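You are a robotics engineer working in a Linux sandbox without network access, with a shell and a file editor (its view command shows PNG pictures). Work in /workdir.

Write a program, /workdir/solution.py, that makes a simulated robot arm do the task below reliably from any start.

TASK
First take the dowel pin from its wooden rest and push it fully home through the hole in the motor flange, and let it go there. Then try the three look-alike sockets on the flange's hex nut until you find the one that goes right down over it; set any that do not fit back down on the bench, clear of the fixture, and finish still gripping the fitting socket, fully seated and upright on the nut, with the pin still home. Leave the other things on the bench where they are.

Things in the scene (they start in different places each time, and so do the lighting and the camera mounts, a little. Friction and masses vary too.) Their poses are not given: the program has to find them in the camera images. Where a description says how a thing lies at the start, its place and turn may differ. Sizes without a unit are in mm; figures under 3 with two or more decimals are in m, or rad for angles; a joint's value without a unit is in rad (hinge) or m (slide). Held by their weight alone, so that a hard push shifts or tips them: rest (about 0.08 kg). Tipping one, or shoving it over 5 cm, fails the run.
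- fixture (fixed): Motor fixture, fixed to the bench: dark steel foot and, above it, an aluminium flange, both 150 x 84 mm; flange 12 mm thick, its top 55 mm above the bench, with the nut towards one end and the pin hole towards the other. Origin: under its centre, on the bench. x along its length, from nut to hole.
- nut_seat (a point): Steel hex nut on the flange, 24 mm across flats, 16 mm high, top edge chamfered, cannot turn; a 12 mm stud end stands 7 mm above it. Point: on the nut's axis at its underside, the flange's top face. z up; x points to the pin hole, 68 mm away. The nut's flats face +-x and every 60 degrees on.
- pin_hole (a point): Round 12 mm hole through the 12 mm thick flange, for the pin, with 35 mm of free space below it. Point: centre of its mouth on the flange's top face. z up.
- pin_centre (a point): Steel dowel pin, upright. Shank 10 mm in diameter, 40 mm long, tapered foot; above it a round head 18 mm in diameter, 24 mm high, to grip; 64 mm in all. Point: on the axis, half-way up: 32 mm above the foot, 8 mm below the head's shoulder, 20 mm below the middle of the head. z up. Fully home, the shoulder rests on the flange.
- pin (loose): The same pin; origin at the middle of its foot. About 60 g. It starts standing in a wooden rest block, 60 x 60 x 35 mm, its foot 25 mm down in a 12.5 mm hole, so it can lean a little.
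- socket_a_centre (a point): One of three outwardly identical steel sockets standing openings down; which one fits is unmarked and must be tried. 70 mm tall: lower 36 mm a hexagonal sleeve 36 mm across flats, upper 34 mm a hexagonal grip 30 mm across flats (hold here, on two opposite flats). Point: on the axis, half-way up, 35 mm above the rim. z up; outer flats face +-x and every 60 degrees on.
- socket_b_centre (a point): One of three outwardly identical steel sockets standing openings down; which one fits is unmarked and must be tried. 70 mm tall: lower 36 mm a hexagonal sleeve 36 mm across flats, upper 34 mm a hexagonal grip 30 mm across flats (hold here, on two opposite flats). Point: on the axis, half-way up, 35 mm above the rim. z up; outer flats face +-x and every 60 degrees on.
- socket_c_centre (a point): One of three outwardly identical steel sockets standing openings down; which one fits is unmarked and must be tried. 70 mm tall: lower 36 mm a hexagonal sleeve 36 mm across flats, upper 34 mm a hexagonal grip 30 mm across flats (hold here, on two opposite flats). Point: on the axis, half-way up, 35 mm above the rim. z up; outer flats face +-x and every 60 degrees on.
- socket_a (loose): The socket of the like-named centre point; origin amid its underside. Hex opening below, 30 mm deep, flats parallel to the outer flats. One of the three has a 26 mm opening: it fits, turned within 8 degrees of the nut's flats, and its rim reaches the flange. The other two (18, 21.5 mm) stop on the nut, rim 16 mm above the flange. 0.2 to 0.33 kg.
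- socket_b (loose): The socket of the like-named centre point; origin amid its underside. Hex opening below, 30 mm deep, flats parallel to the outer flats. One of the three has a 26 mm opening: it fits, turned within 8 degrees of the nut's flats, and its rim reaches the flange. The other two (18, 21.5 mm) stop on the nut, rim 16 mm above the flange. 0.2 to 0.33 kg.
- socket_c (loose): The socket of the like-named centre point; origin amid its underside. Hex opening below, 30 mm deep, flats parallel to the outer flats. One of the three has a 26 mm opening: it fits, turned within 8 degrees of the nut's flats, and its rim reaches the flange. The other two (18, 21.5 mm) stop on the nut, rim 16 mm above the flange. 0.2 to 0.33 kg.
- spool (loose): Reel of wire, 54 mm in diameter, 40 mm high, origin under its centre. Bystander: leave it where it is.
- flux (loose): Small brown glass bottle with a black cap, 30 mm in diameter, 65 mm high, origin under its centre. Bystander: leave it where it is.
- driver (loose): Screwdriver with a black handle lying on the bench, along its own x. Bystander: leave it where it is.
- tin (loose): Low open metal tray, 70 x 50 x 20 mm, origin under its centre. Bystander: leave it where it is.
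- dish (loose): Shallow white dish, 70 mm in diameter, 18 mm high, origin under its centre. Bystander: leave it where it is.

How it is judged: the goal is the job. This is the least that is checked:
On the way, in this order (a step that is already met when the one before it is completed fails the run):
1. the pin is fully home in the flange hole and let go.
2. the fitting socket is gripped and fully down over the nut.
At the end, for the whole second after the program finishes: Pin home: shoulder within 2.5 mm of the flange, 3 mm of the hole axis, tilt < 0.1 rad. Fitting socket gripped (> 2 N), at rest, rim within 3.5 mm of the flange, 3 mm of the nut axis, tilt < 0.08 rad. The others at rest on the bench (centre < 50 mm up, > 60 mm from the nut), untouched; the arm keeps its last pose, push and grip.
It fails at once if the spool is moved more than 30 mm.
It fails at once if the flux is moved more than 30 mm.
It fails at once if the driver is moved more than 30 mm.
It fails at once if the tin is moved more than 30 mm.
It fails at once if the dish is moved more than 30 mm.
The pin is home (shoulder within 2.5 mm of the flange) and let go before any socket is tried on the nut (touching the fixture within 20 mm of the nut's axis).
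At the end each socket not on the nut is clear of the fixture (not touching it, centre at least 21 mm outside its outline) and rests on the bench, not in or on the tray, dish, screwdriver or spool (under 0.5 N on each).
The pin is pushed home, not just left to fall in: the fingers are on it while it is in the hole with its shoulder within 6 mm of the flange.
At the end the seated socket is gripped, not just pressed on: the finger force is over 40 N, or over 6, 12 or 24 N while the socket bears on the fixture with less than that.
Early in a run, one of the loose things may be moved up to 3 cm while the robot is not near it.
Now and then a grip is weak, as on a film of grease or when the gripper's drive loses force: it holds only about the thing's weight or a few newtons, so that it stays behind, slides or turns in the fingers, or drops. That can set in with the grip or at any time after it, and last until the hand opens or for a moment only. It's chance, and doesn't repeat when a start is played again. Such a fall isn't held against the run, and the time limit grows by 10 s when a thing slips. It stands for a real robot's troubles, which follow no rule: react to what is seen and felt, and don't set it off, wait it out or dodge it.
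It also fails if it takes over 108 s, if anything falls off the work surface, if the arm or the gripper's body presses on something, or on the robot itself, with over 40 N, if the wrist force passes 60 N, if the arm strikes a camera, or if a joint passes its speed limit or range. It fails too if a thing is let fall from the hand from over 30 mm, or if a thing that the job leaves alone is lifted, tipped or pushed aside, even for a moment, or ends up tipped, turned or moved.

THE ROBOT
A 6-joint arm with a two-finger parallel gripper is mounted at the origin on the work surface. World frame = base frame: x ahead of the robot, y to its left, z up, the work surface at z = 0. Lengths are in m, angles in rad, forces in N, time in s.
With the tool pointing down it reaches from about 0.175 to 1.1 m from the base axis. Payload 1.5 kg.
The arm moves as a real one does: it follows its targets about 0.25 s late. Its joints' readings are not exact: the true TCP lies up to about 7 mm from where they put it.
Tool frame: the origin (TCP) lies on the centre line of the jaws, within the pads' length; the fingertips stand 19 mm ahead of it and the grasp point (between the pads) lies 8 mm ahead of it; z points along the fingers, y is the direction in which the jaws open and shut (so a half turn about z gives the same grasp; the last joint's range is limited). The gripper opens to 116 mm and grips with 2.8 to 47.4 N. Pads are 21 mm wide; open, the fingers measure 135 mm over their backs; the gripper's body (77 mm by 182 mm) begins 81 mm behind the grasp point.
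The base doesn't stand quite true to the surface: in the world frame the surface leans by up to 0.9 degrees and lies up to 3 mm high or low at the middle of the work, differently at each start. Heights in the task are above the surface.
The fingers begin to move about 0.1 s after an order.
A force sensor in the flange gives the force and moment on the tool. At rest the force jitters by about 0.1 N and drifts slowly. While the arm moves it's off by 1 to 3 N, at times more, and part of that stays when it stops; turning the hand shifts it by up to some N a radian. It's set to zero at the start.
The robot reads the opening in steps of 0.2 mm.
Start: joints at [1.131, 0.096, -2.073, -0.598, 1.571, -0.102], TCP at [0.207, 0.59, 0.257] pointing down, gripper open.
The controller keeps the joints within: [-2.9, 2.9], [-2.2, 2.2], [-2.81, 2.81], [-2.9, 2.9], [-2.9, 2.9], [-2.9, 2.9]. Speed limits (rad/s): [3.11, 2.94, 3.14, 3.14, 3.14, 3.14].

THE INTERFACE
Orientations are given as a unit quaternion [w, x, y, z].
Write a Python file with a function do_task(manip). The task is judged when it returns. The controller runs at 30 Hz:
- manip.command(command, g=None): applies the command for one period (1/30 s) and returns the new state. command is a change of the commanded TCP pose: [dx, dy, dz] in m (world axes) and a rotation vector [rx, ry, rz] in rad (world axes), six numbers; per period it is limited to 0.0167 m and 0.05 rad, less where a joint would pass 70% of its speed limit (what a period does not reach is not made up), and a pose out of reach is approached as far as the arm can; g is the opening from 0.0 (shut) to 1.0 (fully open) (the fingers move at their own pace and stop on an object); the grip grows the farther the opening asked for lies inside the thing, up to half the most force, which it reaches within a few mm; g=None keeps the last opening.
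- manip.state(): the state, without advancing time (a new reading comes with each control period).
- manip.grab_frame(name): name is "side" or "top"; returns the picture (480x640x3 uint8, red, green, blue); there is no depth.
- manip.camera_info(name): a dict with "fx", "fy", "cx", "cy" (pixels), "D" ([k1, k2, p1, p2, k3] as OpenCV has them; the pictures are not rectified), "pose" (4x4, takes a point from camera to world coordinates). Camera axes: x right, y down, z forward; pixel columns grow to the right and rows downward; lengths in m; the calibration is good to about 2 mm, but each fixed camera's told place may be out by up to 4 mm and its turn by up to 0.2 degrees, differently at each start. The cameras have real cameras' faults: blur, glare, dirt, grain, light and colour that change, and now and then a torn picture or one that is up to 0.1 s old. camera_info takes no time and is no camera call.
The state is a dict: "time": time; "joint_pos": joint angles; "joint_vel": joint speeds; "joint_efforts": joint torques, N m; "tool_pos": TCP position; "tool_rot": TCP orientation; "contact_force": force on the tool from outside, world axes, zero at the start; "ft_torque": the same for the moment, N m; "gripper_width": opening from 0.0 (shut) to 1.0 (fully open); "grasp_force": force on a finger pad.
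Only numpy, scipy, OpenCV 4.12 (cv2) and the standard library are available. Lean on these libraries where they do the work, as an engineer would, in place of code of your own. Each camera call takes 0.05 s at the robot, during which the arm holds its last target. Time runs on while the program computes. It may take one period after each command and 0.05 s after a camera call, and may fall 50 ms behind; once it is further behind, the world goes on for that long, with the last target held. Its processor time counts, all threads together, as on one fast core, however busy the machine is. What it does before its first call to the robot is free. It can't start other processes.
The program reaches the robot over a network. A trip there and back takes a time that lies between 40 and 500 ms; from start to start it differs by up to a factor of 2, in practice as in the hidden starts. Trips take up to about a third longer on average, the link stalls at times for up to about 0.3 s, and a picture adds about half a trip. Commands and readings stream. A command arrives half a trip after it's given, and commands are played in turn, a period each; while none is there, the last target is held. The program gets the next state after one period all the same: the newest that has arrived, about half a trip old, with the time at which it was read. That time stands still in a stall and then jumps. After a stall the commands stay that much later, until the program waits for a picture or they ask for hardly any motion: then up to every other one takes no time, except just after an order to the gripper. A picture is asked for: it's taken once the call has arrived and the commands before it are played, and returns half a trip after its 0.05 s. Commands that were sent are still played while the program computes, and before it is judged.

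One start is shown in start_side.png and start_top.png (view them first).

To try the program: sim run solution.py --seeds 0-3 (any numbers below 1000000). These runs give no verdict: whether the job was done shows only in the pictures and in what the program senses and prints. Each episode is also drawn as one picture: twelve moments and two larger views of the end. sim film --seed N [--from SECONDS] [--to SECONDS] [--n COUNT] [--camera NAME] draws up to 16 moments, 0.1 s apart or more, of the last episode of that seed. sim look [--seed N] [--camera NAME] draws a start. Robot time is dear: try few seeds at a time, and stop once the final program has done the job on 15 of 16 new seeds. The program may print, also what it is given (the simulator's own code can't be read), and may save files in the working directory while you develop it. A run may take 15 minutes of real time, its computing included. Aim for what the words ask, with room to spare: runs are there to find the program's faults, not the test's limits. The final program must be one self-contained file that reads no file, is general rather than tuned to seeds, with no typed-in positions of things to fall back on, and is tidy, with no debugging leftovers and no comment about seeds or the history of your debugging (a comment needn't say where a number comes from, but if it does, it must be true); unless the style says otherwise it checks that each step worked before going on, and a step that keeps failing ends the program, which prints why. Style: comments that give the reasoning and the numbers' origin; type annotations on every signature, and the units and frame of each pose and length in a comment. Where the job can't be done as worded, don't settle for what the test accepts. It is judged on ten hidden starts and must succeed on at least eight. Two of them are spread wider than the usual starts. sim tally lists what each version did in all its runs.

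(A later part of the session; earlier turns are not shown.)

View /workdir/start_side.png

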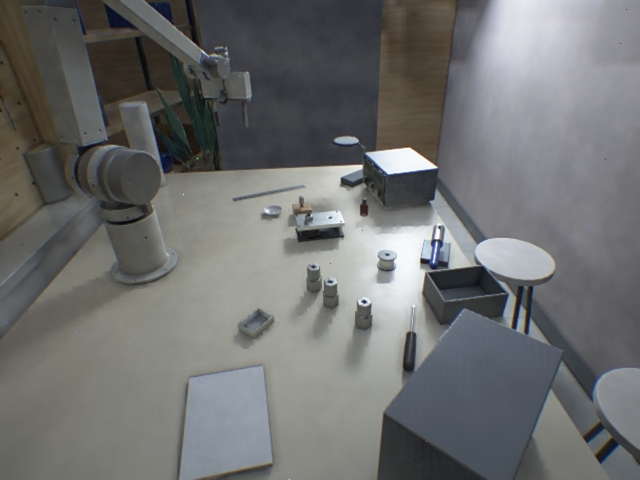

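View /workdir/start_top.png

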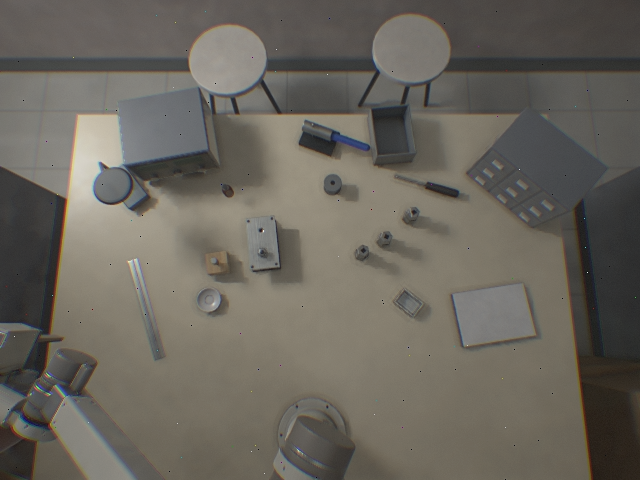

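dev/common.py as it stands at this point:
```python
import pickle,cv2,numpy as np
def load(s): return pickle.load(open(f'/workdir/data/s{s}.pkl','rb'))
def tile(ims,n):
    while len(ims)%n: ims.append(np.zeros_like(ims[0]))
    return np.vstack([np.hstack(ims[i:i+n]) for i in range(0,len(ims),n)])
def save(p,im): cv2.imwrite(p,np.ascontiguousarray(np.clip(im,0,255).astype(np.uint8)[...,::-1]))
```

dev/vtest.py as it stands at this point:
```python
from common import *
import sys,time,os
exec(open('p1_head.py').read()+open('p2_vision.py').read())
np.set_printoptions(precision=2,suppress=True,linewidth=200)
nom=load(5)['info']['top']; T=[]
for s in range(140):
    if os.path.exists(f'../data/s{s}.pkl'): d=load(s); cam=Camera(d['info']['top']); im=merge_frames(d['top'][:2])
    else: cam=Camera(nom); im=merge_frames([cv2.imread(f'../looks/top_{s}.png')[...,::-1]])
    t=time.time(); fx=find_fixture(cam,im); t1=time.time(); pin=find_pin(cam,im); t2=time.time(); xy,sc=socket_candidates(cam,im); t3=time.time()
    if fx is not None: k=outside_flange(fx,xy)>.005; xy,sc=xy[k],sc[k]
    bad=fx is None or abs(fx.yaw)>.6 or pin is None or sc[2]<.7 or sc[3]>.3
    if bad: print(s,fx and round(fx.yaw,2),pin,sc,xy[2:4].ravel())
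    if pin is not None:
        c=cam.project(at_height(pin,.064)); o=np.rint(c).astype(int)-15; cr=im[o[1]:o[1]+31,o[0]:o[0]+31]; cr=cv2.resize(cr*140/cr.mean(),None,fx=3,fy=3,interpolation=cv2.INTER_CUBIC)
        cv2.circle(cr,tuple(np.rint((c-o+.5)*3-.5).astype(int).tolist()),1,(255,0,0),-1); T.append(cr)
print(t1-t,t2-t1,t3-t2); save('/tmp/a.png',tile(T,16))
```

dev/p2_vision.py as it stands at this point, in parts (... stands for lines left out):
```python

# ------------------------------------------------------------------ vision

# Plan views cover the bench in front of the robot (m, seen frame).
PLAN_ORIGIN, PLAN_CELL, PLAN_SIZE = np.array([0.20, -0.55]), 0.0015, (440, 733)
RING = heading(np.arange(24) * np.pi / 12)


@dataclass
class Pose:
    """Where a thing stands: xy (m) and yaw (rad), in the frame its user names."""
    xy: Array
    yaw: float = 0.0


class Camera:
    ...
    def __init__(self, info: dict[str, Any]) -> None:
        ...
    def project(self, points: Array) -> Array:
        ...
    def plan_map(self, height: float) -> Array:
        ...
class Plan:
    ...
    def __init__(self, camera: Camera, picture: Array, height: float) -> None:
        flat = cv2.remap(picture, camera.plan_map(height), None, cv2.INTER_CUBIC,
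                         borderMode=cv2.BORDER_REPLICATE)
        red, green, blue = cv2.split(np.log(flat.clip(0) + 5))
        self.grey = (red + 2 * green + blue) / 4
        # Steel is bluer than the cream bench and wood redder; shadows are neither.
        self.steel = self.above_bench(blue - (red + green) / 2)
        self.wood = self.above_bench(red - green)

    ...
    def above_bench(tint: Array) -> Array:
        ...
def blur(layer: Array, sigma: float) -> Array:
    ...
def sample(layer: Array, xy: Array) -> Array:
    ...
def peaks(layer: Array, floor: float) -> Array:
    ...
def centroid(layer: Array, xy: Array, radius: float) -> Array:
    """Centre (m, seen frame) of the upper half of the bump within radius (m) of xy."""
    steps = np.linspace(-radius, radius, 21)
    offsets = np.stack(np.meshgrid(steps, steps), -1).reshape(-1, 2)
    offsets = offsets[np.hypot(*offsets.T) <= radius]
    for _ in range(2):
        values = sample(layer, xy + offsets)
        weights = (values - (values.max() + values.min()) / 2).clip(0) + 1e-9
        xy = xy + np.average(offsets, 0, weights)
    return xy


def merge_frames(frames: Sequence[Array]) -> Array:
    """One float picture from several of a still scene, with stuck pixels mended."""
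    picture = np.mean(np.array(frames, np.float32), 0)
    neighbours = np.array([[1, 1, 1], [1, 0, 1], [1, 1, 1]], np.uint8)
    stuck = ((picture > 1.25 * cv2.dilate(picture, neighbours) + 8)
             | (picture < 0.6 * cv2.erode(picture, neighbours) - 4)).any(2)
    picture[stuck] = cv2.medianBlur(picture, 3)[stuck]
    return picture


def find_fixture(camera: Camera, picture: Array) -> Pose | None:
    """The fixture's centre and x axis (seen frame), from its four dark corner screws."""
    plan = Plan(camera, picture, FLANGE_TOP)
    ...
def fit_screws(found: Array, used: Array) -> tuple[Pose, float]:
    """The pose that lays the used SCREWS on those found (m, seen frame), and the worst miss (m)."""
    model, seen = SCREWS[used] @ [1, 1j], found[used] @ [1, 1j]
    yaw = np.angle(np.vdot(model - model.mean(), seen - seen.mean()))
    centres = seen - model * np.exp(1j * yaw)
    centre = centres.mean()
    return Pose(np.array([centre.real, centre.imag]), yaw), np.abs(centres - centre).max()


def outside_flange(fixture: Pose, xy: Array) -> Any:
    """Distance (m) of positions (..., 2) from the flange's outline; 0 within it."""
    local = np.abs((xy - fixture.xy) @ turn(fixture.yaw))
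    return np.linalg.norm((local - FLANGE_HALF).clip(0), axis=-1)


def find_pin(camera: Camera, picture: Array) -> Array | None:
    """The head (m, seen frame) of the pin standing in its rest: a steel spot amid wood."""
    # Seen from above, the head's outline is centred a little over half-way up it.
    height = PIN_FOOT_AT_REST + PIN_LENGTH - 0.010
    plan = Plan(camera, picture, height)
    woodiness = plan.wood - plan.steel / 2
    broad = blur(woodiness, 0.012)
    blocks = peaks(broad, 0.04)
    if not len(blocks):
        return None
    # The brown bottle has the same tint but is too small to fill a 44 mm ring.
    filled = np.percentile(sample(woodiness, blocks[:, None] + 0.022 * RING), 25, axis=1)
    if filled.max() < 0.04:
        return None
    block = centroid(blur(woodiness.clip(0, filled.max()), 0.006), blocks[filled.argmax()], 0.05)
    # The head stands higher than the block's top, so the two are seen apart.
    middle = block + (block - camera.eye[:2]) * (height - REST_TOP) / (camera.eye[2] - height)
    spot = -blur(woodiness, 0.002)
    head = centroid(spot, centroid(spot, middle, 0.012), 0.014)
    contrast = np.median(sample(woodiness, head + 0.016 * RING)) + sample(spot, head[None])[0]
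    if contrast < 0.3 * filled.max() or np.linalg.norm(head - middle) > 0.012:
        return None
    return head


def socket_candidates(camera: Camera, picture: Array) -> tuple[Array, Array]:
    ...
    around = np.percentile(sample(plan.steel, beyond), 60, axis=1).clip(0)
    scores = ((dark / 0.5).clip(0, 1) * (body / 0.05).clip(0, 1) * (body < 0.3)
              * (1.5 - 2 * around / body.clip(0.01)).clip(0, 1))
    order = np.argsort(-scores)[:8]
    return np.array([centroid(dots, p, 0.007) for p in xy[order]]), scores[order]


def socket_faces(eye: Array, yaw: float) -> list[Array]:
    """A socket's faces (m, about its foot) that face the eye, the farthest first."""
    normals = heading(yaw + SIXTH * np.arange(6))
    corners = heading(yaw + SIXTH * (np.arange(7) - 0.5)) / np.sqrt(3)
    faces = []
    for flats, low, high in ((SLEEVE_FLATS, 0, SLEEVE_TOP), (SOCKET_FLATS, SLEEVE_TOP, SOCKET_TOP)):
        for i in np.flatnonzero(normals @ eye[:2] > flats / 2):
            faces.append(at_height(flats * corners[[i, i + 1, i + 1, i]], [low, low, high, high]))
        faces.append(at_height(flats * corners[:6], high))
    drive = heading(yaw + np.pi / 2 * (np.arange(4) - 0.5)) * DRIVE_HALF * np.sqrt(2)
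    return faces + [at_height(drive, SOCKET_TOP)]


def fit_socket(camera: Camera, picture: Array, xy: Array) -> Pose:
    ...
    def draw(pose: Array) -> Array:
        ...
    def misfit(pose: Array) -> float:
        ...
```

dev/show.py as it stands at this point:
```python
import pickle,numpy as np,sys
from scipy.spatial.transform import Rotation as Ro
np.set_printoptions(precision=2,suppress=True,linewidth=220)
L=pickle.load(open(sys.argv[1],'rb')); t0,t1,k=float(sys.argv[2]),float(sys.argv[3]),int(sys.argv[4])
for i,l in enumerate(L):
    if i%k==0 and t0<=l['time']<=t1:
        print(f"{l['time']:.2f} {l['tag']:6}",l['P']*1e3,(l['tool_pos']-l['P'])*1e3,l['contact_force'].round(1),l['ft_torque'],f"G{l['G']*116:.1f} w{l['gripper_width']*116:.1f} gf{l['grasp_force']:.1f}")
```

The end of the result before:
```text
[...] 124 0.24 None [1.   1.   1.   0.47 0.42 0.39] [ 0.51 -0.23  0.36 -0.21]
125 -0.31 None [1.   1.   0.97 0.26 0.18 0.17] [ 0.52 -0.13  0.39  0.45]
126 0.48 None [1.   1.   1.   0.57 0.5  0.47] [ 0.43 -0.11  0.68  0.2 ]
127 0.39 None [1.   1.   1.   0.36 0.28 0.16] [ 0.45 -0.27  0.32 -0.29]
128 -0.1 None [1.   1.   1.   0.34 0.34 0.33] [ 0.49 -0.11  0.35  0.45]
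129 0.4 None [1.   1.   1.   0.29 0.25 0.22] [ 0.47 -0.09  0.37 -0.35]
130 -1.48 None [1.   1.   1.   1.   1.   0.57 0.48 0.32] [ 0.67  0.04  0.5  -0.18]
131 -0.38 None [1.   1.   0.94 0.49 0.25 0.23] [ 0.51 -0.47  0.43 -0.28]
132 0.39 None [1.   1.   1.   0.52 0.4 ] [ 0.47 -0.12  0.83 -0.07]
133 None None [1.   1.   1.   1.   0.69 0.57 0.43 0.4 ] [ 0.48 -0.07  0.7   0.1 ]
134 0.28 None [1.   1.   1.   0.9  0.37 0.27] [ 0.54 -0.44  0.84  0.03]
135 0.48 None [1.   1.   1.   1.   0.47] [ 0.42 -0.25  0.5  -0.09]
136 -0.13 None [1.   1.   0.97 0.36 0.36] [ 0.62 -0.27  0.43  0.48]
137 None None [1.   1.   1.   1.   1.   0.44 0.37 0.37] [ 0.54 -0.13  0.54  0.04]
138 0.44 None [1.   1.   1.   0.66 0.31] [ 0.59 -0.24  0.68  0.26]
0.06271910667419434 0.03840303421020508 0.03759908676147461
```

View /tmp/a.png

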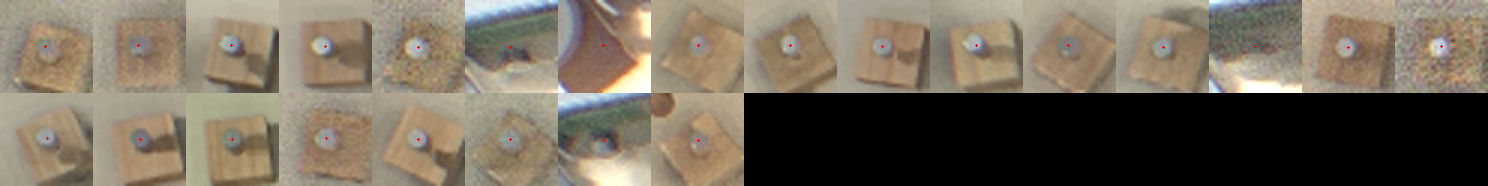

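```bash
cd /workdir/dev; python3 - <<'E'
s=open('p2_vision.py').read()
# bench tint: global median
a=s.index("        self.steel = self.above_bench"); b=s.index("def blur(")
s=s[:a]+'''        # The bench fills most of the view, so its tint is the median.
        self.steel, self.wood = (blur(tint - np.median(tint[::4, ::4]), 0.0018)
                                 for tint in (blue - (red + green) / 2, red - green))


'''+s[b:]
s=s.replace('''    yaw = np.angle(np.vdot(model - model.mean(), seen - seen.mean()))
    centres = seen - model * np.exp(1j * yaw)
    centre = centres.mean()
    return Pose(np.array([centre.real, centre.imag]), yaw), np.abs(centres - centre).max()''','''    spread = model - model.mean()
    similarity = np.vdot(spread, seen) / np.vdot(spread, spread)
    centres = seen - model * similarity
    centre = centres.mean()
    return Pose(np.array([centre.real, centre.imag]), np.angle(similarity)), np.abs(centres - centre).max()''')
a=s.index("def find_pin("); b=s.index("def socket_faces(")
s=s[:a]+'''def patch_offsets(radius: float, count: int) -> Array:
    """Offsets (n, 2) (m) of a count x count grid, cut to a disc of radius (m)."""
    steps = np.linspace(-radius, radius, count)
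    offsets = np.stack(np.meshgrid(steps, steps), -1).reshape(-1, 2)
    return offsets[np.hypot(*offsets.T) <= radius]


def correlation(values: Array, template: Array) -> Array:
    """Correlation coefficient along the last axis, which haze and glare leave unchanged."""
    a, b = (v - v.mean(-1, keepdims=True) for v in (values, template))
    return (a * b).sum(-1) / np.sqrt((a * a).sum(-1) * (b * b).sum(-1) + 1e-12)


def within(distance: Array, radius: float) -> Array:
    """1 within radius (m) and 0 beyond, with an edge as soft as the pictures'."""
    return (0.5 + (radius - distance) / 0.005).clip(0, 1)


def find_pin(camera: Camera, picture: Array) -> Array | None:
    """The head (m, seen frame) of the pin standing in its rest: a steel spot amid wood."""
    # Seen from above, the head's outline is centred a little over half-way up it.
    height = PIN_FOOT_AT_REST + PIN_LENGTH - 0.010
    plan = Plan(camera, picture, height)
    woodiness = plan.wood - plan.steel / 2
    spots = blur(woodiness, 0.009) - blur(woodiness, 0.004)
    xy = peaks(spots * (blur(woodiness, 0.012) > 0.02), 0.005)
    if not len(xy):
        return None
    offsets = patch_offsets(0.052, 35)
    # The block is lower than the head, so it is seen nearer the point under the camera.
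    block = (camera.eye[:2] - xy) * (height - 0.7 * REST_TOP) / camera.eye[2]
    template = (within(np.linalg.norm(offsets - block[:, None], axis=-1), 0.035)
                - within(np.hypot(*offsets.T), 0.010))
    scores = correlation(sample(woodiness, xy[:, None] + offsets), template)
    DBG[:] = np.sort(scores)[::-1][:3]
    return centroid(-woodiness, xy[scores.argmax()], 0.014) if scores.max() > 0.55 else None


def socket_candidates(camera: Camera, picture: Array) -> tuple[Array, Array]:
    """Positions (n, 2) (m, seen frame) and scores (0 to 1) of what may be upright sockets:
    a dark spot in a steel body of the right outline, with bench around it."""
    plan = Plan(camera, picture, SOCKET_TOP)
    dots = blur(plan.grey, 0.0075) - blur(plan.grey, 0.0033)
    xy = peaks(dots, 0.02)
    # The foot is seen displaced towards the point under the camera.
    foot = ((camera.eye[:2] - xy) * SOCKET_TOP / camera.eye[2])[:, None]
    offsets = patch_offsets(0.032, 25) + foot / 2
    body = np.max([within(np.linalg.norm(offsets - share * foot, axis=-1), radius)
                   for share, radius in ((0, 0.016), (0.5, 0.0185), (1, 0.018))], 0)
    outline = correlation(sample(plan.steel.clip(None, 0.15), xy[:, None] + offsets), body)
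    face = patch_offsets(0.013, 15)
    drive = correlation(sample(plan.grey, xy[:, None] + face), -within(np.hypot(*face.T), 0.006))
    scores = outline.clip(0) * drive.clip(0)
    order = np.argsort(-scores)[:8]
    return np.array([centroid(dots, p, 0.007) for p in xy[order]]), scores[order]


'''+s[b:]
s=s.replace('''    steps = np.linspace(-radius, radius, 21)
    offsets = np.stack(np.meshgrid(steps, steps), -1).reshape(-1, 2)
    offsets = offsets[np.hypot(*offsets.T) <= radius]
''','''    offsets = patch_offsets(radius, 21)
''')
open('p2_vision.py','w').write(s)
t=open('vtest.py').read()
t=t.replace("nom=","DBG=[];SC=[];PS=[]\nnom=").replace("sc[2]<.7 or sc[3]>.3","sc[2]<sc[3]+.15 or DBG[0]<.7; SC.append(sc[:4]); PS.append((DBG+[0])[:2])").replace("pin,sc,","np.array(DBG),sc[:5],")
t+="print(np.percentile(SC,[0,5,50,95,100],axis=0),np.percentile(PS,[0,5,50,95,100],axis=0))\n"
open('vtest.py','w').write(t)
E
python3 vtest.py
```

View /tmp/a.png

```text
1 0.45 [0.74 0.52 0.52] [0.6  0.53 0.26 0.26 0.19] [ 0.73  0.41  0.38 -0.25]
4 -0.42 [0.83 0.44 0.42] [0.91 0.62 0.48 0.42 0.25] [ 0.45 -0.32  0.68 -0.06]
7 -0.27 [0.85 0.51 0.47] [0.8  0.56 0.25 0.24 0.22] [ 0.72 -0.07  0.36  0.29]
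10 -0.36 [0.8  0.51 0.49] [0.9  0.77 0.5  0.46 0.2 ] [ 0.58 -0.4   0.67 -0.09]
11 -0.47 [0.87 0.58 0.56] [0.6  0.52 0.42 0.4  0.18] [ 0.66 -0.09  0.44 -0.43]
12 -0.32 [0.67 0.53 0.52] [0.65 0.51 0.41 0.19 0.15] [ 0.5  -0.22  0.73 -0.07]
13 -0.24 [0.72 0.44 0.43] [0.58 0.58 0.3  0.3  0.24] [ 0.52 -0.37  0.73 -0.07]
14 0.36 [0.81 0.47 0.46] [0.81 0.78 0.65 0.61 0.3 ] [ 0.64 -0.09  0.53 -0.01]
15 -0.45 [0.79 0.47 0.44] [0.8  0.52 0.38 0.24 0.21] [ 0.43 -0.32  0.69 -0.05]
16 -0.15 [0.72 0.59 0.52] [0.69 0.47 0.32 0.24 0.21] [ 0.45 -0.33  0.4  -0.28]
17 -0.13 [0.87 0.59 0.56] [0.74 0.71 0.53 0.44 0.24] [ 0.43 -0.34  0.69 -0.08]
22 0.15 [0.79 0.6  0.59] [0.79 0.78 0.46 0.32 0.21] [ 0.42 -0.37  0.72 -0.06]
26 0.21 [0.85 0.51 0.46] [0.74 0.73 0.57 0.44 0.22] [ 0.66 -0.23  0.66 -0.03]
29 -0.23 [0.87 0.55 0.52] [0.82 0.57 0.43 0.35 0.21] [ 0.58 -0.43  0.7  -0.06]
30 0.1 [0.75 0.47 0.4 ] [0.78 0.53 0.45 0.41 0.19] [ 0.41 -0.32  0.64 -0.06]
32 -0.16 [0.79 0.62 0.59] [0.77 0.58 0.38 0.25 0.17] [ 0.45 -0.39  0.72 -0.05]
33 -0.28 [0.82 0.67 0.56] [0.72 0.5  0.33 0.3  0.22] [ 0.7  -0.13  0.55 -0.37]
34 0.12 [0.84 0.59 0.55] [0.68 0.46 0.4  0.28 0.24] [ 0.7  -0.03  0.45 -0.43]
36 -0.12 [0.74 0.5  0.44] [0.82 0.67 0.42 0.31 0.24] [ 0.6  -0.34  0.71 -0.08]
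37 0.21 [0.8  0.63 0.6 ] [0.76 0.72 0.49 0.47 0.21] [ 0.63 -0.1   0.56 -0.3 ]
39 -0.2 [0.68 0.58 0.5 ] [0.72 0.54 0.52 0.32 0.25] [ 0.36 -0.27  0.72 -0.05]
41 0.31 [0.88 0.51 0.49] [0.68 0.66 0.31 0.28 0.21] [ 0.75 -0.1   0.6  -0.41]
43 0.31 [0.79 0.51 0.51] [0.8  0.55 0.52 0.38 0.2 ] [ 0.57 -0.25  0.67 -0.12]
45 0.3 [0.82 0.55 0.53] [0.81 0.62 0.39 0.38 0.22] [ 0.43 -0.39  0.67 -0.11]
47 -0.38 [0.83 0.49 0.46] [0.79 0.58 0.45 0.37 0.22] [ 0.51 -0.35  0.71 -0.02]
51 -0.31 [0.84 0.59 0.48] [0.86 0.63 0.59 0.45 0.25] [ 0.5  -0.31  0.66 -0.11]
53 0.44 [0.76 0.52 0.45] [0.83 0.57 0.54 0.39 0.2 ] [ 0.49 -0.33  0.68 -0.06]
54 0.07 [0.86 0.49 0.44] [0.74 0.61 0.51 0.42 0.3 ] [ 0.61 -0.26  0.68 -0.08]
55 -0.3 [0.83 0.47 0.46] [0.61 0.41 0.37 0.26 0.2 ] [ 0.52 -0.34  0.71 -0.06]
57 -0.17 [0.85 0.37 0.36] [0.69 0.62 0.45 0.36 0.19] [ 0.57 -0.26  0.71 -0.06]
58 -0.49 [0.62 0.47 0.41] [0.78 0.72 0.3  0.26 0.25] [ 0.46 -0.44  0.67 -0.1 ]
64 -0.18 [0.63 0.52 0.47] [0.83 0.74 0.65 0.31 0.27] [ 0.51 -0.22  0.69 -0.04]
67 -0.23 [0.87 0.65 0.62] [0.89 0.73 0.52 0.4  0.29] [ 0.42 -0.34  0.7  -0.06]
68 0.14 [0.81 0.56 0.54] [0.59 0.56 0.47 0.39 0.23] [ 0.52 -0.24  0.67 -0.08]
69 0.21 [0.76 0.56 0.52] [0.64 0.62 0.43 0.3  0.26] [ 0.68 -0.15  0.65 -0.04]
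70 0.44 [0.77 0.59 0.56] [0.74 0.51 0.51 0.4  0.36] [ 0.56 -0.23  0.72 -0.07]
71 0.13 [0.81 0.53 0.48] [0.76 0.59 0.36 0.33 0.21] [ 0.69 -0.1   0.46 -0.43]
72 -0.42 [0.72 0.5  0.49] [0.69 0.51 0.49 0.36 0.27] [ 0.63 -0.18  0.66 -0.09]
73 0.46 [0.88 0.59 0.55] [0.81 0.55 0.35 0.34 0.29] [ 0.72 -0.09  0.61 -0.38]
74 0.14 [0.51 0.5  0.49] [0.79 0.77 0.47 0.37 0.22] [ 0.39 -0.33  0.67 -0.1 ]
79 -0.5 [0.86 0.63 0.54] [0.79 0.5  0.38 0.33 0.16] [ 0.57 -0.32  0.71 -0.07]
80 0.06 [0.85 0.44 0.43] [0.61 0.5  0.32 0.28 0.27] [ 0.5  -0.38  0.73 -0.1 ]
81 0.12 [0.75 0.46 0.42] [0.73 0.61 0.41 0.3  0.21] [ 0.55 -0.44  0.7  -0.04]
82 0.44 [0.73 0.55 0.52] [0.46 0.4  0.29 0.2  0.17] [ 0.63 -0.27  0.73  0.45]
86 -0.14 [0.81 0.54 0.53] [0.71 0.53 0.49 0.39 0.24] [ 0.6  -0.28  0.66 -0.04]
88 0.17 [0.88 0.46 0.43] [0.61 0.56 0.43 0.37 0.22] [ 0.59 -0.38  0.69 -0.06]
89 -0.51 [0.77 0.5  0.47] [0.7  0.6  0.33 0.31 0.28] [ 0.51 -0.38  0.63  0.08]
91 -0.21 [0.83 0.49 0.48] [0.86 0.36 0.31 0.24 0.21] [ 0.45 -0.44  0.71 -0.09]
92 -0.17 [0.87 0.47 0.46] [0.83 0.59 0.49 0.39 0.26] [ 0.47 -0.3   0.68 -0.03]
94 -0.5 [0.72 0.64 0.55] [0.54 0.45 0.41 0.31 0.19] [ 0.67 -0.17  0.65 -0.08]
96 -0.03 [0.84 0.55 0.49] [0.69 0.58 0.56 0.52 0.28] [ 0.38 -0.3   0.54 -0.18]
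99 0.44 [0.77 0.62 0.61] [0.83 0.79 0.46 0.4  0.21] [ 0.52 -0.36  0.69 -0.06]
100 -0.45 [0.76 0.63 0.59] [0.66 0.64 0.38 0.31 0.19] [ 0.52 -0.29  0.72 -0.06]
101 0.07 [0.83 0.63 0.55] [0.79 0.7  0.37 0.33 0.21] [ 0.63 -0.32  0.71 -0.11]
102 -0.19 [0.8  0.54 0.53] [0.81 0.66 0.41 0.38 0.24] [ 0.69 -0.03  0.54 -0.38]
103 0.36 [0.89 0.57 0.41] [0.75 0.49 0.35 0.33 0.21] [ 0.44 -0.34  0.71 -0.1 ]
104 -0.39 [0.61 0.6  0.52] [0.75 0.71 0.59 0.36 0.27] [ 0.58 -0.28  0.69 -0.1 ]
105 -0.02 [0.87 0.59 0.56] [0.67 0.44 0.35 0.29 0.2 ] [ 0.71 -0.11  0.39 -0.37]
107 0.22 [0.82 0.6  0.59] [0.72 0.71 0.48 0.45 0.18] [ 0.55 -0.34  0.67 -0.04]
108 -0.19 [0.72 0.51 0.46] [0.68 0.6  0.55 0.41 0.21] [ 0.36 -0.28  0.66 -0.05]
112 -0.51 [0.87 0.52 0.5 ] [0.7  0.6  0.59 0.53 0.24] [ 0.49 -0.23  0.65 -0.08]
113 0.1 [0.82 0.46 0.46] [0.77 0.63 0.42 0.34 0.24] [ 0.5  -0.36  0.69 -0.11]
116 0.46 [0.85 0.43 0.41] [0.54 0.48 0.35 0.23 0.21] [ 0.64 -0.24  0.73 -0.04]
117 -0.15 [0.85 0.54 0.54] [0.82 0.63 0.56 0.45 0.2 ] [ 0.42 -0.29  0.65 -0.11]
118 -0.27 [0.81 0.53 0.44] [0.69 0.5  0.45 0.44 0.32] [ 0.46 -0.35  0.66 -0.11]
121 0.08 [0.85 0.46 0.42] [0.78 0.54 0.43 0.33 0.25] [ 0.44 -0.36  0.72 -0.  ]
122 -0.28 [0.8  0.51 0.49] [0.46 0.44 0.39 0.34 0.22] [ 0.59 -0.34  0.69 -0.11]
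123 -0.33 [0.77 0.53 0.42] [0.62 0.54 0.38 0.32 0.22] [ 0.69 -0.07  0.5  -0.33]
124 0.24 [0.74 0.53 0.43] [0.67 0.61 0.46 0.32 0.22] [ 0.57 -0.29  0.69 -0.13]
128 -0.1 [0.82 0.62 0.58] [0.82 0.69 0.5  0.36 0.24] [ 0.48 -0.37  0.71 -0.06]
130 -0.12 [0.85 0.5  0.49] [0.68 0.66 0.39 0.34 0.27] [ 0.68 -0.11  0.49 -0.36]
131 -0.38 [0.87 0.44 0.42] [0.73 0.51 0.33 0.29 0.23] [ 0.69 -0.09  0.51 -0.47]
132 0.39 [0.68 0.53 0.53] [0.74 0.74 0.56 0.46 0.2 ] [ 0.6  -0.28  0.65 -0.08]
133 0.07 [0.85 0.52 0.48] [0.87 0.79 0.39 0.34 0.3 ] [ 0.66 -0.06  0.56 -0.44]
134 0.28 [0.78 0.52 0.48] [0.59 0.54 0.34 0.3  0.2 ] [ 0.68 -0.05  0.54 -0.44]
136 -0.13 [0.78 0.6  0.58] [0.65 0.54 0.43 0.38 0.25] [ 0.62 -0.27  0.67 -0.09]
137 0.13 [0.82 0.48 0.44] [0.68 0.49 0.3  0.27 0.24] [ 0.53 -0.31  0.69 -0.07]
0.07253885269165039 0.03981494903564453 0.047882080078125
[[0.46 0.36 0.25 0.19]
 [0.58 0.45 0.31 0.23]
 [0.75 0.61 0.5  0.33]
 [0.87 0.78 0.66 0.46]
 [0.91 0.84 0.8  0.61]] [[0.51 0.37]
 [0.72 0.44]
 [0.81 0.53]
 [0.88 0.64]
 [0.9  0.72]]
```

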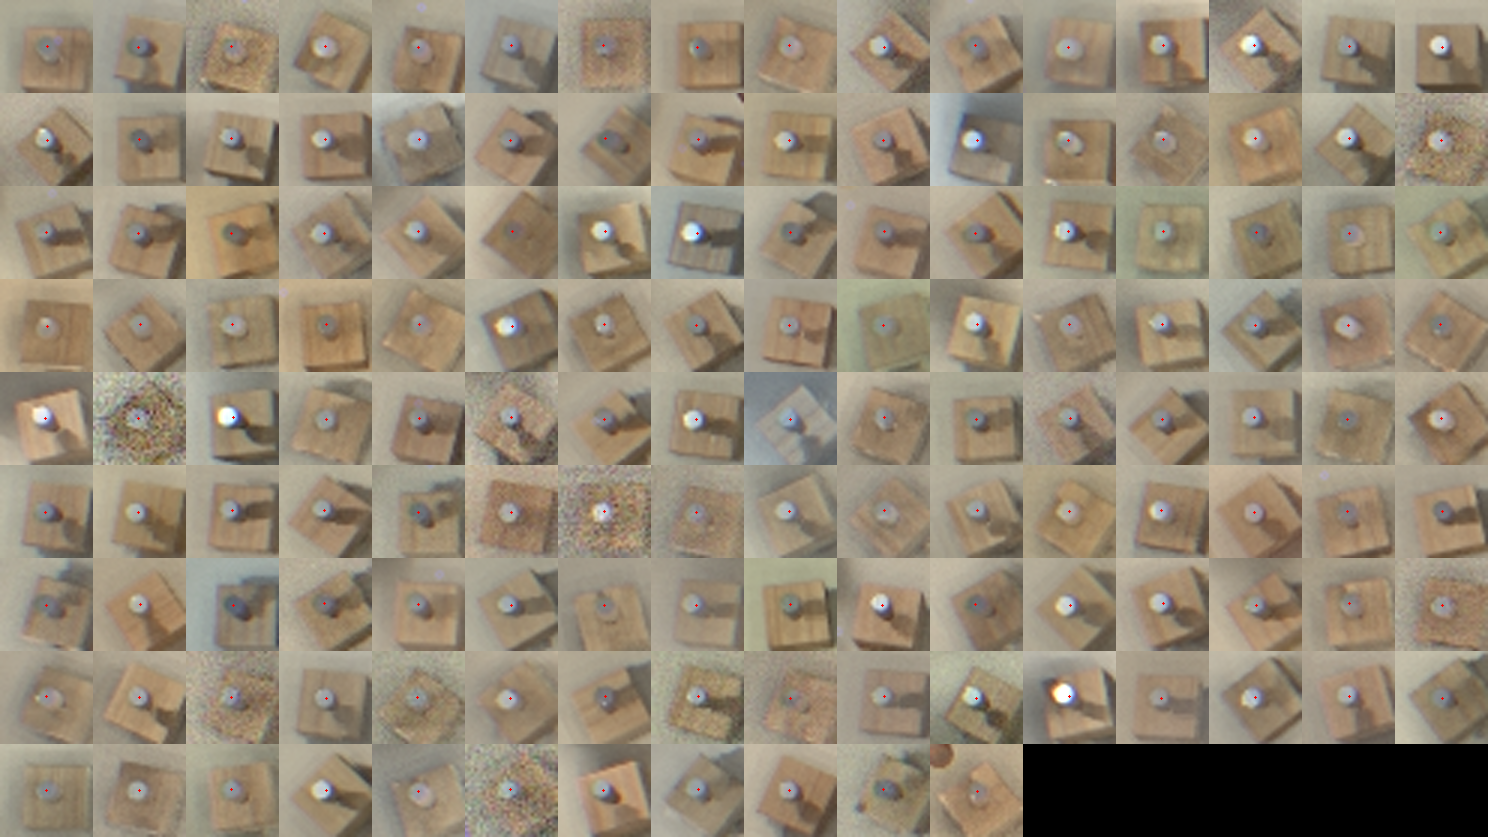

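```bash
cd /workdir/dev; python3 - <<'E'
from common import *
for s in range(0,28,3):
  d=load(s); o=[]
  for c in('top','side'):
    im=np.mean(d[c],0).astype(np.float32); l=np.log(im+8)
    hp=lambda a:cv2.GaussianBlur(a,(0,0),1.2)-cv2.GaussianBlur(a,(0,0),4)
    g=hp(l[...,1]); gy,gx=np.gradient(g); v,u=np.mgrid[:480,:640]; 
    A=np.stack([gx*(u-319.5)+gy*(v-239.5),gx,gy,g],-1).reshape(-1,4)
    o.append([np.linalg.lstsq(A,(hp(l[...,k])-g).ravel(),rcond=None)[0][:3].round(4) for k in(0,2)])
  print(s,o)
E
```

```text
0 [[array([-0.0044,  0.0155,  0.0334]), array([ 0.0048,  0.0347, -0.0111])], [array([-0.0023, -0.0164,  0.0016]), array([ 0.0031, -0.0025,  0.0051])]]
3 [[array([-0.0044,  0.0016,  0.045 ]), array([0.0049, 0.0107, 0.0087])], [array([-0.0023, -0.0157,  0.0062]), array([ 0.003 , -0.0243,  0.0113])]]
6 [[array([-0.0043,  0.0425,  0.0474]), array([ 0.0046, -0.0309, -0.0559])], [array([-0.0023, -0.0154,  0.0019]), array([ 0.0031,  0.0045, -0.0041])]]
9 [[array([-0.0042,  0.0257,  0.0769]), array([ 0.0046, -0.0091, -0.0602])], [array([-0.0024, -0.0116,  0.0008]), array([0.0029, 0.0361, 0.0133])]]
12 [[array([-0.0046, -0.01  ,  0.0581]), array([ 0.0049,  0.0214, -0.0531])], [array([-0.0024, -0.0244,  0.0071]), array([0.0032, 0.024 , 0.0255])]]
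15 [[array([-0.0043, -0.0119,  0.001 ]), array([ 0.0052, -0.002 , -0.0957])], [array([-0.0023, -0.0407,  0.0008]), array([0.0032, 0.0268, 0.0035])]]
18 [[array([-0.0046,  0.0114,  0.0437]), array([ 0.0049,  0.0021, -0.042 ])], [array([-0.0024, -0.001 ,  0.0074]), array([ 0.0031, -0.0019, -0.0013])]]
21 [[array([-0.0045,  0.0051,  0.0522]), array([ 0.0049, -0.0225, -0.0527])], [array([-0.0023, -0.0019,  0.0016]), array([0.0028, 0.015 , 0.0087])]]
24 [[array([-0.0046,  0.0139,  0.0551]), array([ 0.0049, -0.0199, -0.0359])], [array([-0.0024, -0.0077,  0.0086]), array([ 0.0031, -0.0135,  0.0004])]]
27 [[array([-0.0042,  0.0107, -0.0597]), array([ 0.0052,  0.0179, -0.0909])], [array([-0.0021,  0.0055,  0.0094]), array([ 0.0031, -0.0045,  0.0022])]]
```

```bash
cd /workdir/dev; python3 - <<'E'
s=open('p2_vision.py').read()
s=s.replace('''    picture[stuck] = cv2.medianBlur(picture, 3)[stuck]
    return picture
''','''    picture[stuck] = cv2.medianBlur(picture, 3)[stuck]
    rows, columns = picture.shape[:2]
    return cv2.merge([
        cv2.warpAffine(channel, cv2.getRotationMatrix2D(((columns - 1) / 2, (rows - 1) / 2), 0, 1 / scale),
                       (columns, rows), flags=cv2.INTER_CUBIC, borderMode=cv2.BORDER_REPLICATE)
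        for channel, scale in zip(cv2.split(picture), FRINGES)]).clip(0)
''').replace('with stuck pixels mended."""','with stuck pixels and colour fringes mended."""')
s=s.replace("RING = heading(np.arange(24) * np.pi / 12)\n","RING = heading(np.arange(24) * np.pi / 12)\n# The top lens draws red, green and blue at these scales (fitted to its pictures).\nFRINGES = (1.0044, 1.0, 0.9951)\n")
s=s.replace('''    scores = outline.clip(0) * drive.clip(0)
''','''    # The spool has a dark spot too, but is as steely 22 mm out as nearer in.
    rim = np.percentile(sample(plan.steel, xy[:, None] + 0.0215 * RING), 25, axis=1)
    core = np.median(sample(plan.steel, xy[:, None] + 0.012 * RING), axis=1)
    scores = outline.clip(0) * drive.clip(0) * (1.25 - rim / core.clip(0.01)).clip(0, 1)
''')
open('p2_vision.py','w').write(s)
E
python3 vtest.py
```

```text
0.06360149383544922 0.033666133880615234 0.041799306869506836
[[0.64 0.59 0.44 0.17]
 [0.73 0.66 0.56 0.18]
 [0.84 0.79 0.74 0.23]
 [0.9  0.86 0.83 0.29]
 [0.93 0.89 0.88 0.34]] [[0.77 0.28]
 [0.8  0.33]
 [0.86 0.4 ]
 [0.89 0.57]
 [0.91 0.66]]
```

```bash
cd /workdir/dev; sed -i '/DBG\[:\]/d; s/scores.max() > 0.55/scores.max() > 0.68/' p2_vision.py; cat > p3_arm.py <<'E'

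# --------------------------------------------------------------------- arm

RATE = 30.0          # Hz
MAX_OPENING = 0.116  # m
TIP_AHEAD = 0.019    # m, from the TCP to the fingertips
# Just inside what the controller passes in one period: 0.0167 m and 0.05 rad.
MAX_STEP, MAX_TWIST = 0.0165, 0.0495
SPEED, TURN_SPEED = 0.40, 1.35  # m/s, rad/s
# The arm was measured to follow like a delay and a 0.14 s first-order lag. Commanding
# the path most of that lag ahead removes the slow tail at the end of every move.
LOOK_AHEAD = 0.11  # s
# Against the flange the arm gives about 20 N per mm, and a touch is reported some
# 0.3 s late. So a feeling move never commands more than this beyond the last reading,
# which bounds the force however slow the link is.
FEEL_LEAD = 0.0018  # m


class Arm:
    """Streams downward-pointing fingertip poses (x, y, z in m, arm frame; yaw in rad)."""

    def __init__(self, manip: Any) -> None:
        self.manip = manip
        self.readings = [manip.state()]
        self.pose = np.append(self.tip, self.yaw)  # where the fingertips are meant to be
        self.sent = self.pose.copy()               # the sum of all commands so far
        self.trim = np.zeros(4)                    # added to the commands to cancel servo error
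        self.opening = self.width                  # m, the opening asked for

    @property
    def tip(self) -> Array:
        """The fingertips' position as last read (m, arm frame)."""
        state = self.readings[-1]
        return state["tool_pos"] + Rotation.from_quat(np.roll(state["tool_rot"], -1)).apply([0, 0, TIP_AHEAD])

    @property
    def yaw(self) -> float:
        """The tool's yaw as last read (rad)."""
        x_axis = Rotation.from_quat(np.roll(self.readings[-1]["tool_rot"], -1)).apply([1, 0, 0])
        return float(np.arctan2(x_axis[1], x_axis[0]))

    @property
    def width(self) -> float:
        """The opening as last read (m)."""
        return self.readings[-1]["gripper_width"] * MAX_OPENING

    def read(self, key: str, count: int = 1) -> Any:
        """The mean of the last count readings of a state entry."""
        return np.mean([state[key] for state in self.readings[-count:]], 0)

    def step(self, velocity: Any = 0.0) -> None:
        """Command self.pose for one period; velocity (m/s, rad/s) is the path's there."""
        change = self.pose + self.trim + LOOK_AHEAD * velocity - self.sent
        change[:3] *= MAX_STEP / max(MAX_STEP, np.linalg.norm(change[:3]))
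        change[3] = np.clip(change[3], -MAX_TWIST, MAX_TWIST)
        self.sent += change
        self.readings.append(self.manip.command([*change[:3], 0.0, 0.0, change[3]],
                                                float(np.clip(self.opening / MAX_OPENING, 0, 1))))

    def wait(self, seconds: float, until: Callable[[], bool] = lambda: False) -> bool:
        """Hold the pose for seconds, or until the test passes; True if it did."""
        for _ in range(round(seconds * RATE)):
            self.step()
            if until():
                return True
        return False

    def move(self, *legs: tuple[Sequence[float], float], check: Callable[[], None] = lambda: None) -> None:
        """Run through (pose, speed in m/s) legs with rounded corners; check runs each period."""
        poses, times = [self.pose], [0.0]
        for pose, speed in legs:
            start, end = poses[-1], np.array(pose, float)
            swing = np.arctan2(end[1], end[0]) - np.arctan2(start[1], start[0])
            # The last joint undoes the base's swing too, and is cut off at 70% of 3.14 rad/s.
            times.append(times[-1] + max(np.linalg.norm(end[:3] - start[:3]) / speed,
                                         abs(end[3] - start[3]) / TURN_SPEED,
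                                         abs(end[3] - start[3] - swing) / 1.7, abs(swing) / 1.5, 1e-6))
            poses.append(end)
        window = np.hanning(12)[1:-1]  # rounds each change of velocity over a third of a second
        clock = np.arange(-len(window), times[-1] * RATE + len(window)) / RATE
        path = np.stack([np.convolve(np.interp(clock, times, axis), window / window.sum(), "valid")
                         for axis in np.transpose(poses)], -1)
        for pose, velocity in zip(path[1:], np.gradient(path, axis=0)[1:] * RATE):
            self.pose = pose
            self.step(velocity)
            check()
        self.pose = poses[-1]

    def settle(self) -> None:
        """Wait until the readings show the arm at rest at its pose, and trim away what is left."""
        def arrived() -> bool:
            now, before = self.readings[-1], self.readings[-4]
            return (now["time"] - before["time"] > 0.07  # the clock stands still in a stall
                    and np.linalg.norm(now["tool_pos"] - before["tool_pos"]) < 0.0004
                    and np.abs(now["joint_vel"]).max() < 0.03 and np.abs(self.error()).max() < 0.004)

        for _ in range(3):
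            done = self.wait(1.5, arrived)
            self.trim += self.error() * [1, 1, 1, 4]
            if done:
                return
        raise Failure("the arm does not reach its target")

    def error(self) -> Array:
        """Pose less reading (m); the yaw's as the arc it makes at 0.25 m."""
        return np.append(self.pose[:3] - self.tip, wrap(self.pose[3] - self.yaw, 2 * np.pi) / 4)

    def feel_down(self, floor: float, limit: float, zero: Array, lead: float = FEEL_LEAD) -> bool:
        """Lower the fingertips to floor (m, arm frame) unless the force passes limit (N) first;
        True if it did. zero is the force reading (N, world axes) when touching nothing."""
        for _ in range(round(15 * RATE)):
            push = self.read("contact_force") - zero
            if np.linalg.norm(push) > limit:
                return True
            if self.tip[2] < floor + 0.0007:
                return False
            if np.linalg.norm(push) < 1.5:
                self.trim[:2] += 0.04 * self.error()[:2]
            room = self.pose[2] - max(floor, self.tip[2] - lead)
            if room <= 0 and self.pose[2] <= floor + 1e-6:
                self.trim[2] -= 0.00003  # the servo has stuck just short of the floor
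            self.pose[2] -= np.clip(room, 0, 0.1 * lead)
            self.step()
        raise Failure("the arm does not go down")

E
cat > wrap.py <<'E'

# ---- development logging wrapper
import pickle as _pk, time as _t, sys as _sys
_inner=do_task
class _M:
    def __init__(s,m): s.m=m; s.log=[]; s.pics=[]; s.P=None; s.info={c:m.camera_info(c) for c in('top','side')}
    def state(s):
        st=s.m.state()
        if s.P is None: s.P=np.array(st['tool_pos'])
        return st
    def camera_info(s,n): return s.m.camera_info(n)
    def grab_frame(s,n):
        f=s.m.grab_frame(n); s.pics.append((s.m.state()['time'],n,f)); return f
    def command(s,c,g=None):
        st=s.m.command(c,g); s.P=s.P+np.array(c[:3]); f=_sys._getframe(1); names=[]
        while f and f.f_code.co_name!='do_task': names.append(f.f_code.co_name); f=f.f_back
        s.log.append(dict(st,P=s.P,G=g,tag='.'.join(names[::-1][:-1][-3:]))); return st
def do_task(m):
    M=_M(m)
    try: _inner(M)
    finally: _pk.dump(dict(log=M.log,pics=M.pics,info=M.info),open(f'/workdir/data/r_{_t.time():.3f}.pkl','wb'))
E
cat > probe3_body.py <<'E'
def do_task(m):
    cam=Camera(m.camera_info('top')); im=merge_frames([m.grab_frame('top') for _ in range(2)])
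    fx=find_fixture(cam,im); pin=find_pin(cam,im); xy,sc=socket_candidates(cam,im); k=outside_flange(fx,xy)>.005; socks=[fit_socket(cam,im,p) for p in xy[k][:3]]
    a=Arm(m); nut=fx.xy+NUT_X*heading(fx.yaw); T=lambda: round(a.read('time'),2)
    y=fx.yaw+np.pi/2; a.opening=.054
    a.move(([*nut,.12,y],SPEED),([*nut,.066,y],.15)); a.settle(); print('at nut',T())
    z=a.read('contact_force',4); print(a.feel_down(.04,2.5,z)); fz=a.tip[2]; print('flange',fz,T())
    a.pose[2]=fz+.004; a.opening=.046; a.wait(.4); a.settle(); est=[]
    for i,yy in enumerate((y,y-SIXTH,y-2*SIXTH)):
        if i: a.move(([*a.pose[:3],yy],SPEED)); a.settle()
        z=a.read('contact_force',4); n=heading(yy+np.pi/2)
        while True:
            a.opening=max(a.opening-.0003,a.width-.0026); a.step()
            f=a.read('contact_force')-z
            if np.linalg.norm(f)>3 or a.read('grasp_force')>2 or a.width<.02: break
        off=np.sign(f[:2]@n)*(a.width-NUT_FLATS)/2; est.append((n,a.tip[:2]@n+off)); print('off',off,a.width,f,a.read('grasp_force'),T())
        a.opening=.046 if i==0 else .036
        a.wait(.2)
        if i==0: a.pose[:2]+=n*off
        if i==1:
            N=np.linalg.solve([e[0] for e in est],[e[1] for e in est]); a.pose[:2]=N+[.001,.002]
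    print('nut',N,N-nut,'third residual',est[2][0]@N-est[2][1])
    O=N-nut; dz=fz-.055
    s=socks[0]; p=s.xy+O; yy=wrap(s.yaw-np.pi/2,SIXTH); a.opening=.052
    a.move(([*a.pose[:2],.11,a.pose[3]],.2),([*p,.11,yy+np.radians(75)],SPEED),([*p,.044+dz,yy+np.radians(75)],.15)); a.settle()
    for ang in (75,8,0):
        a.move(([*a.pose[:3],yy+np.radians(ang)],SPEED)); a.opening=.026; a.wait(1.); print(ang,a.width,a.read('grasp_force'),a.read('contact_force',4),T())
        if ang: a.opening=.044; a.wait(.35)
    a.move(([*p,.05+dz,yy],.05)); a.wait(.5)
    for g in(.02,.027,.028,.029,.0295):
        a.opening=g; a.wait(.7); print(g,a.width,a.read('grasp_force',3),a.read('contact_force',4))
    a.opening=.0285; a.wait(.4); z=a.read('contact_force',4); print('slide',a.feel_down(.037+dz,25,z),T()); a.wait(.4); a.opening=.046; a.wait(.5)
E
cat p1_head.py p2_vision.py p3_arm.py probe3_body.py wrap.py > probe3.py; cd ..; sim run dev/probe3.py --seeds 3
cat > dev/show.py <<'E'
import pickle,numpy as np,sys,glob
np.set_printoptions(precision=2,suppress=True,linewidth=220)
f=sys.argv[1]; f=sorted(glob.glob('/workdir/data/r_*'))[int(f)] if f.startswith('-') else f
L=pickle.load(open(f,'rb'))['log']; t0,t1,k=float(sys.argv[2]),float(sys.argv[3]),int(sys.argv[4])
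for i,l in enumerate(L):
    if i%k==0 and t0<=l['time']<=t1:
        print(f"{l['time']:.2f} {l['tag'][-28:]:28}",((l['tool_pos']-[0,0,.019])*1e3).round(1),((l['tool_pos']-l['P'])*1e3).round(1),l['contact_force'].round(1),l['ft_torque'],f"G{l['G']*116:.1f} w{l['gripper_width']*116:.1f} gf{l['grasp_force']:.1f}")
E
```

```text
seed 3: stopped at 47.82 s: the program stopped with an error, or used up its computing time (47.82 s, 0.3 s of it while the program computed)
  peaks (forces smoothed over 0.04 s; joint_speed as a share of its limit): {'wrist_N': 23.88, 'joint_speed': 0.54}
  printed:
    Traceback (most recent call last):
      File "/workdir/dev/probe3.py", line 517, in do_task
        try: _inner(M)
             ~~~~~~^^^
      File "/workdir/dev/probe3.py", line 497, in do_task
        a.opening=.0285; a.wait(.4); z=a.read('contact_force',4); print('slide',a.feel_down(.037+dz,25,z),T()); a.wait(.4); a.opening=.046; a.wait(.5)
                                                                                ~~~~~~~~~~~^^^^^^^^^^^^^^
      File "/workdir/dev/probe3.py", line 464, in feel_down
        raise Failure("the arm does not go down")
    program.Failure: the arm does not go down
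    at nut 3.85
    True
    flange 0.049301124912711665 7.65
    off 0.004147215997241858 0.032294431994483716 [-3.54000193  0.2390694   2.41683458] 1.657137293368578 10.48
    off 3.2063437338388304e-05 0.023935873125323224 [ 0.95602589 -0.38032575 -1.04717585] 8.725126021890901 15.57
    off -0.003007412515083607 0.030014825030167214 [-1.74822569 -2.05162958  1.32737421] 1.3397306654951535 18.45
    nut [0.48544959 0.01984055] [-3.79644693e-03  1.91114117e-05] third residual 2.2611394596694367e-05
    75 0.032674366488536465 23.688514252135064 [-0.7679232   0.37822829  0.75680976] 23.55
    8 0.03134459575935184 23.70177228010334 [ 0.48560583 -1.60203896  0.8685019 ] 26.08
    0 0.029824857783140844 23.68759843055159 [ 0.47561326 -1.82442595  0.20196059] 27.88
    0.02 0.029824857783140844 23.681319237221032 [ 0.69690763 -1.30934419 -3.51604652]
    0.027 0.029824857783140844 23.681070401798934 [ 0.6120807  -1.26465555 -3.48514652]
    0.028 0.029824857783140844 23.680777533445507 [ 0.68485821 -1.38331207 -3.47981577]
    0.029 0.029824857783140844 23.68095190729946 [ 0.67109938 -1.21045336 -3.32138912]
    0.0295 0.030014825030167214 19.46690939599648 [ 0.67221515 -1.36082864 -3.37744253]
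seed 3 drawn, picture: /workdir/pics/film_31_3.png
1 run
```

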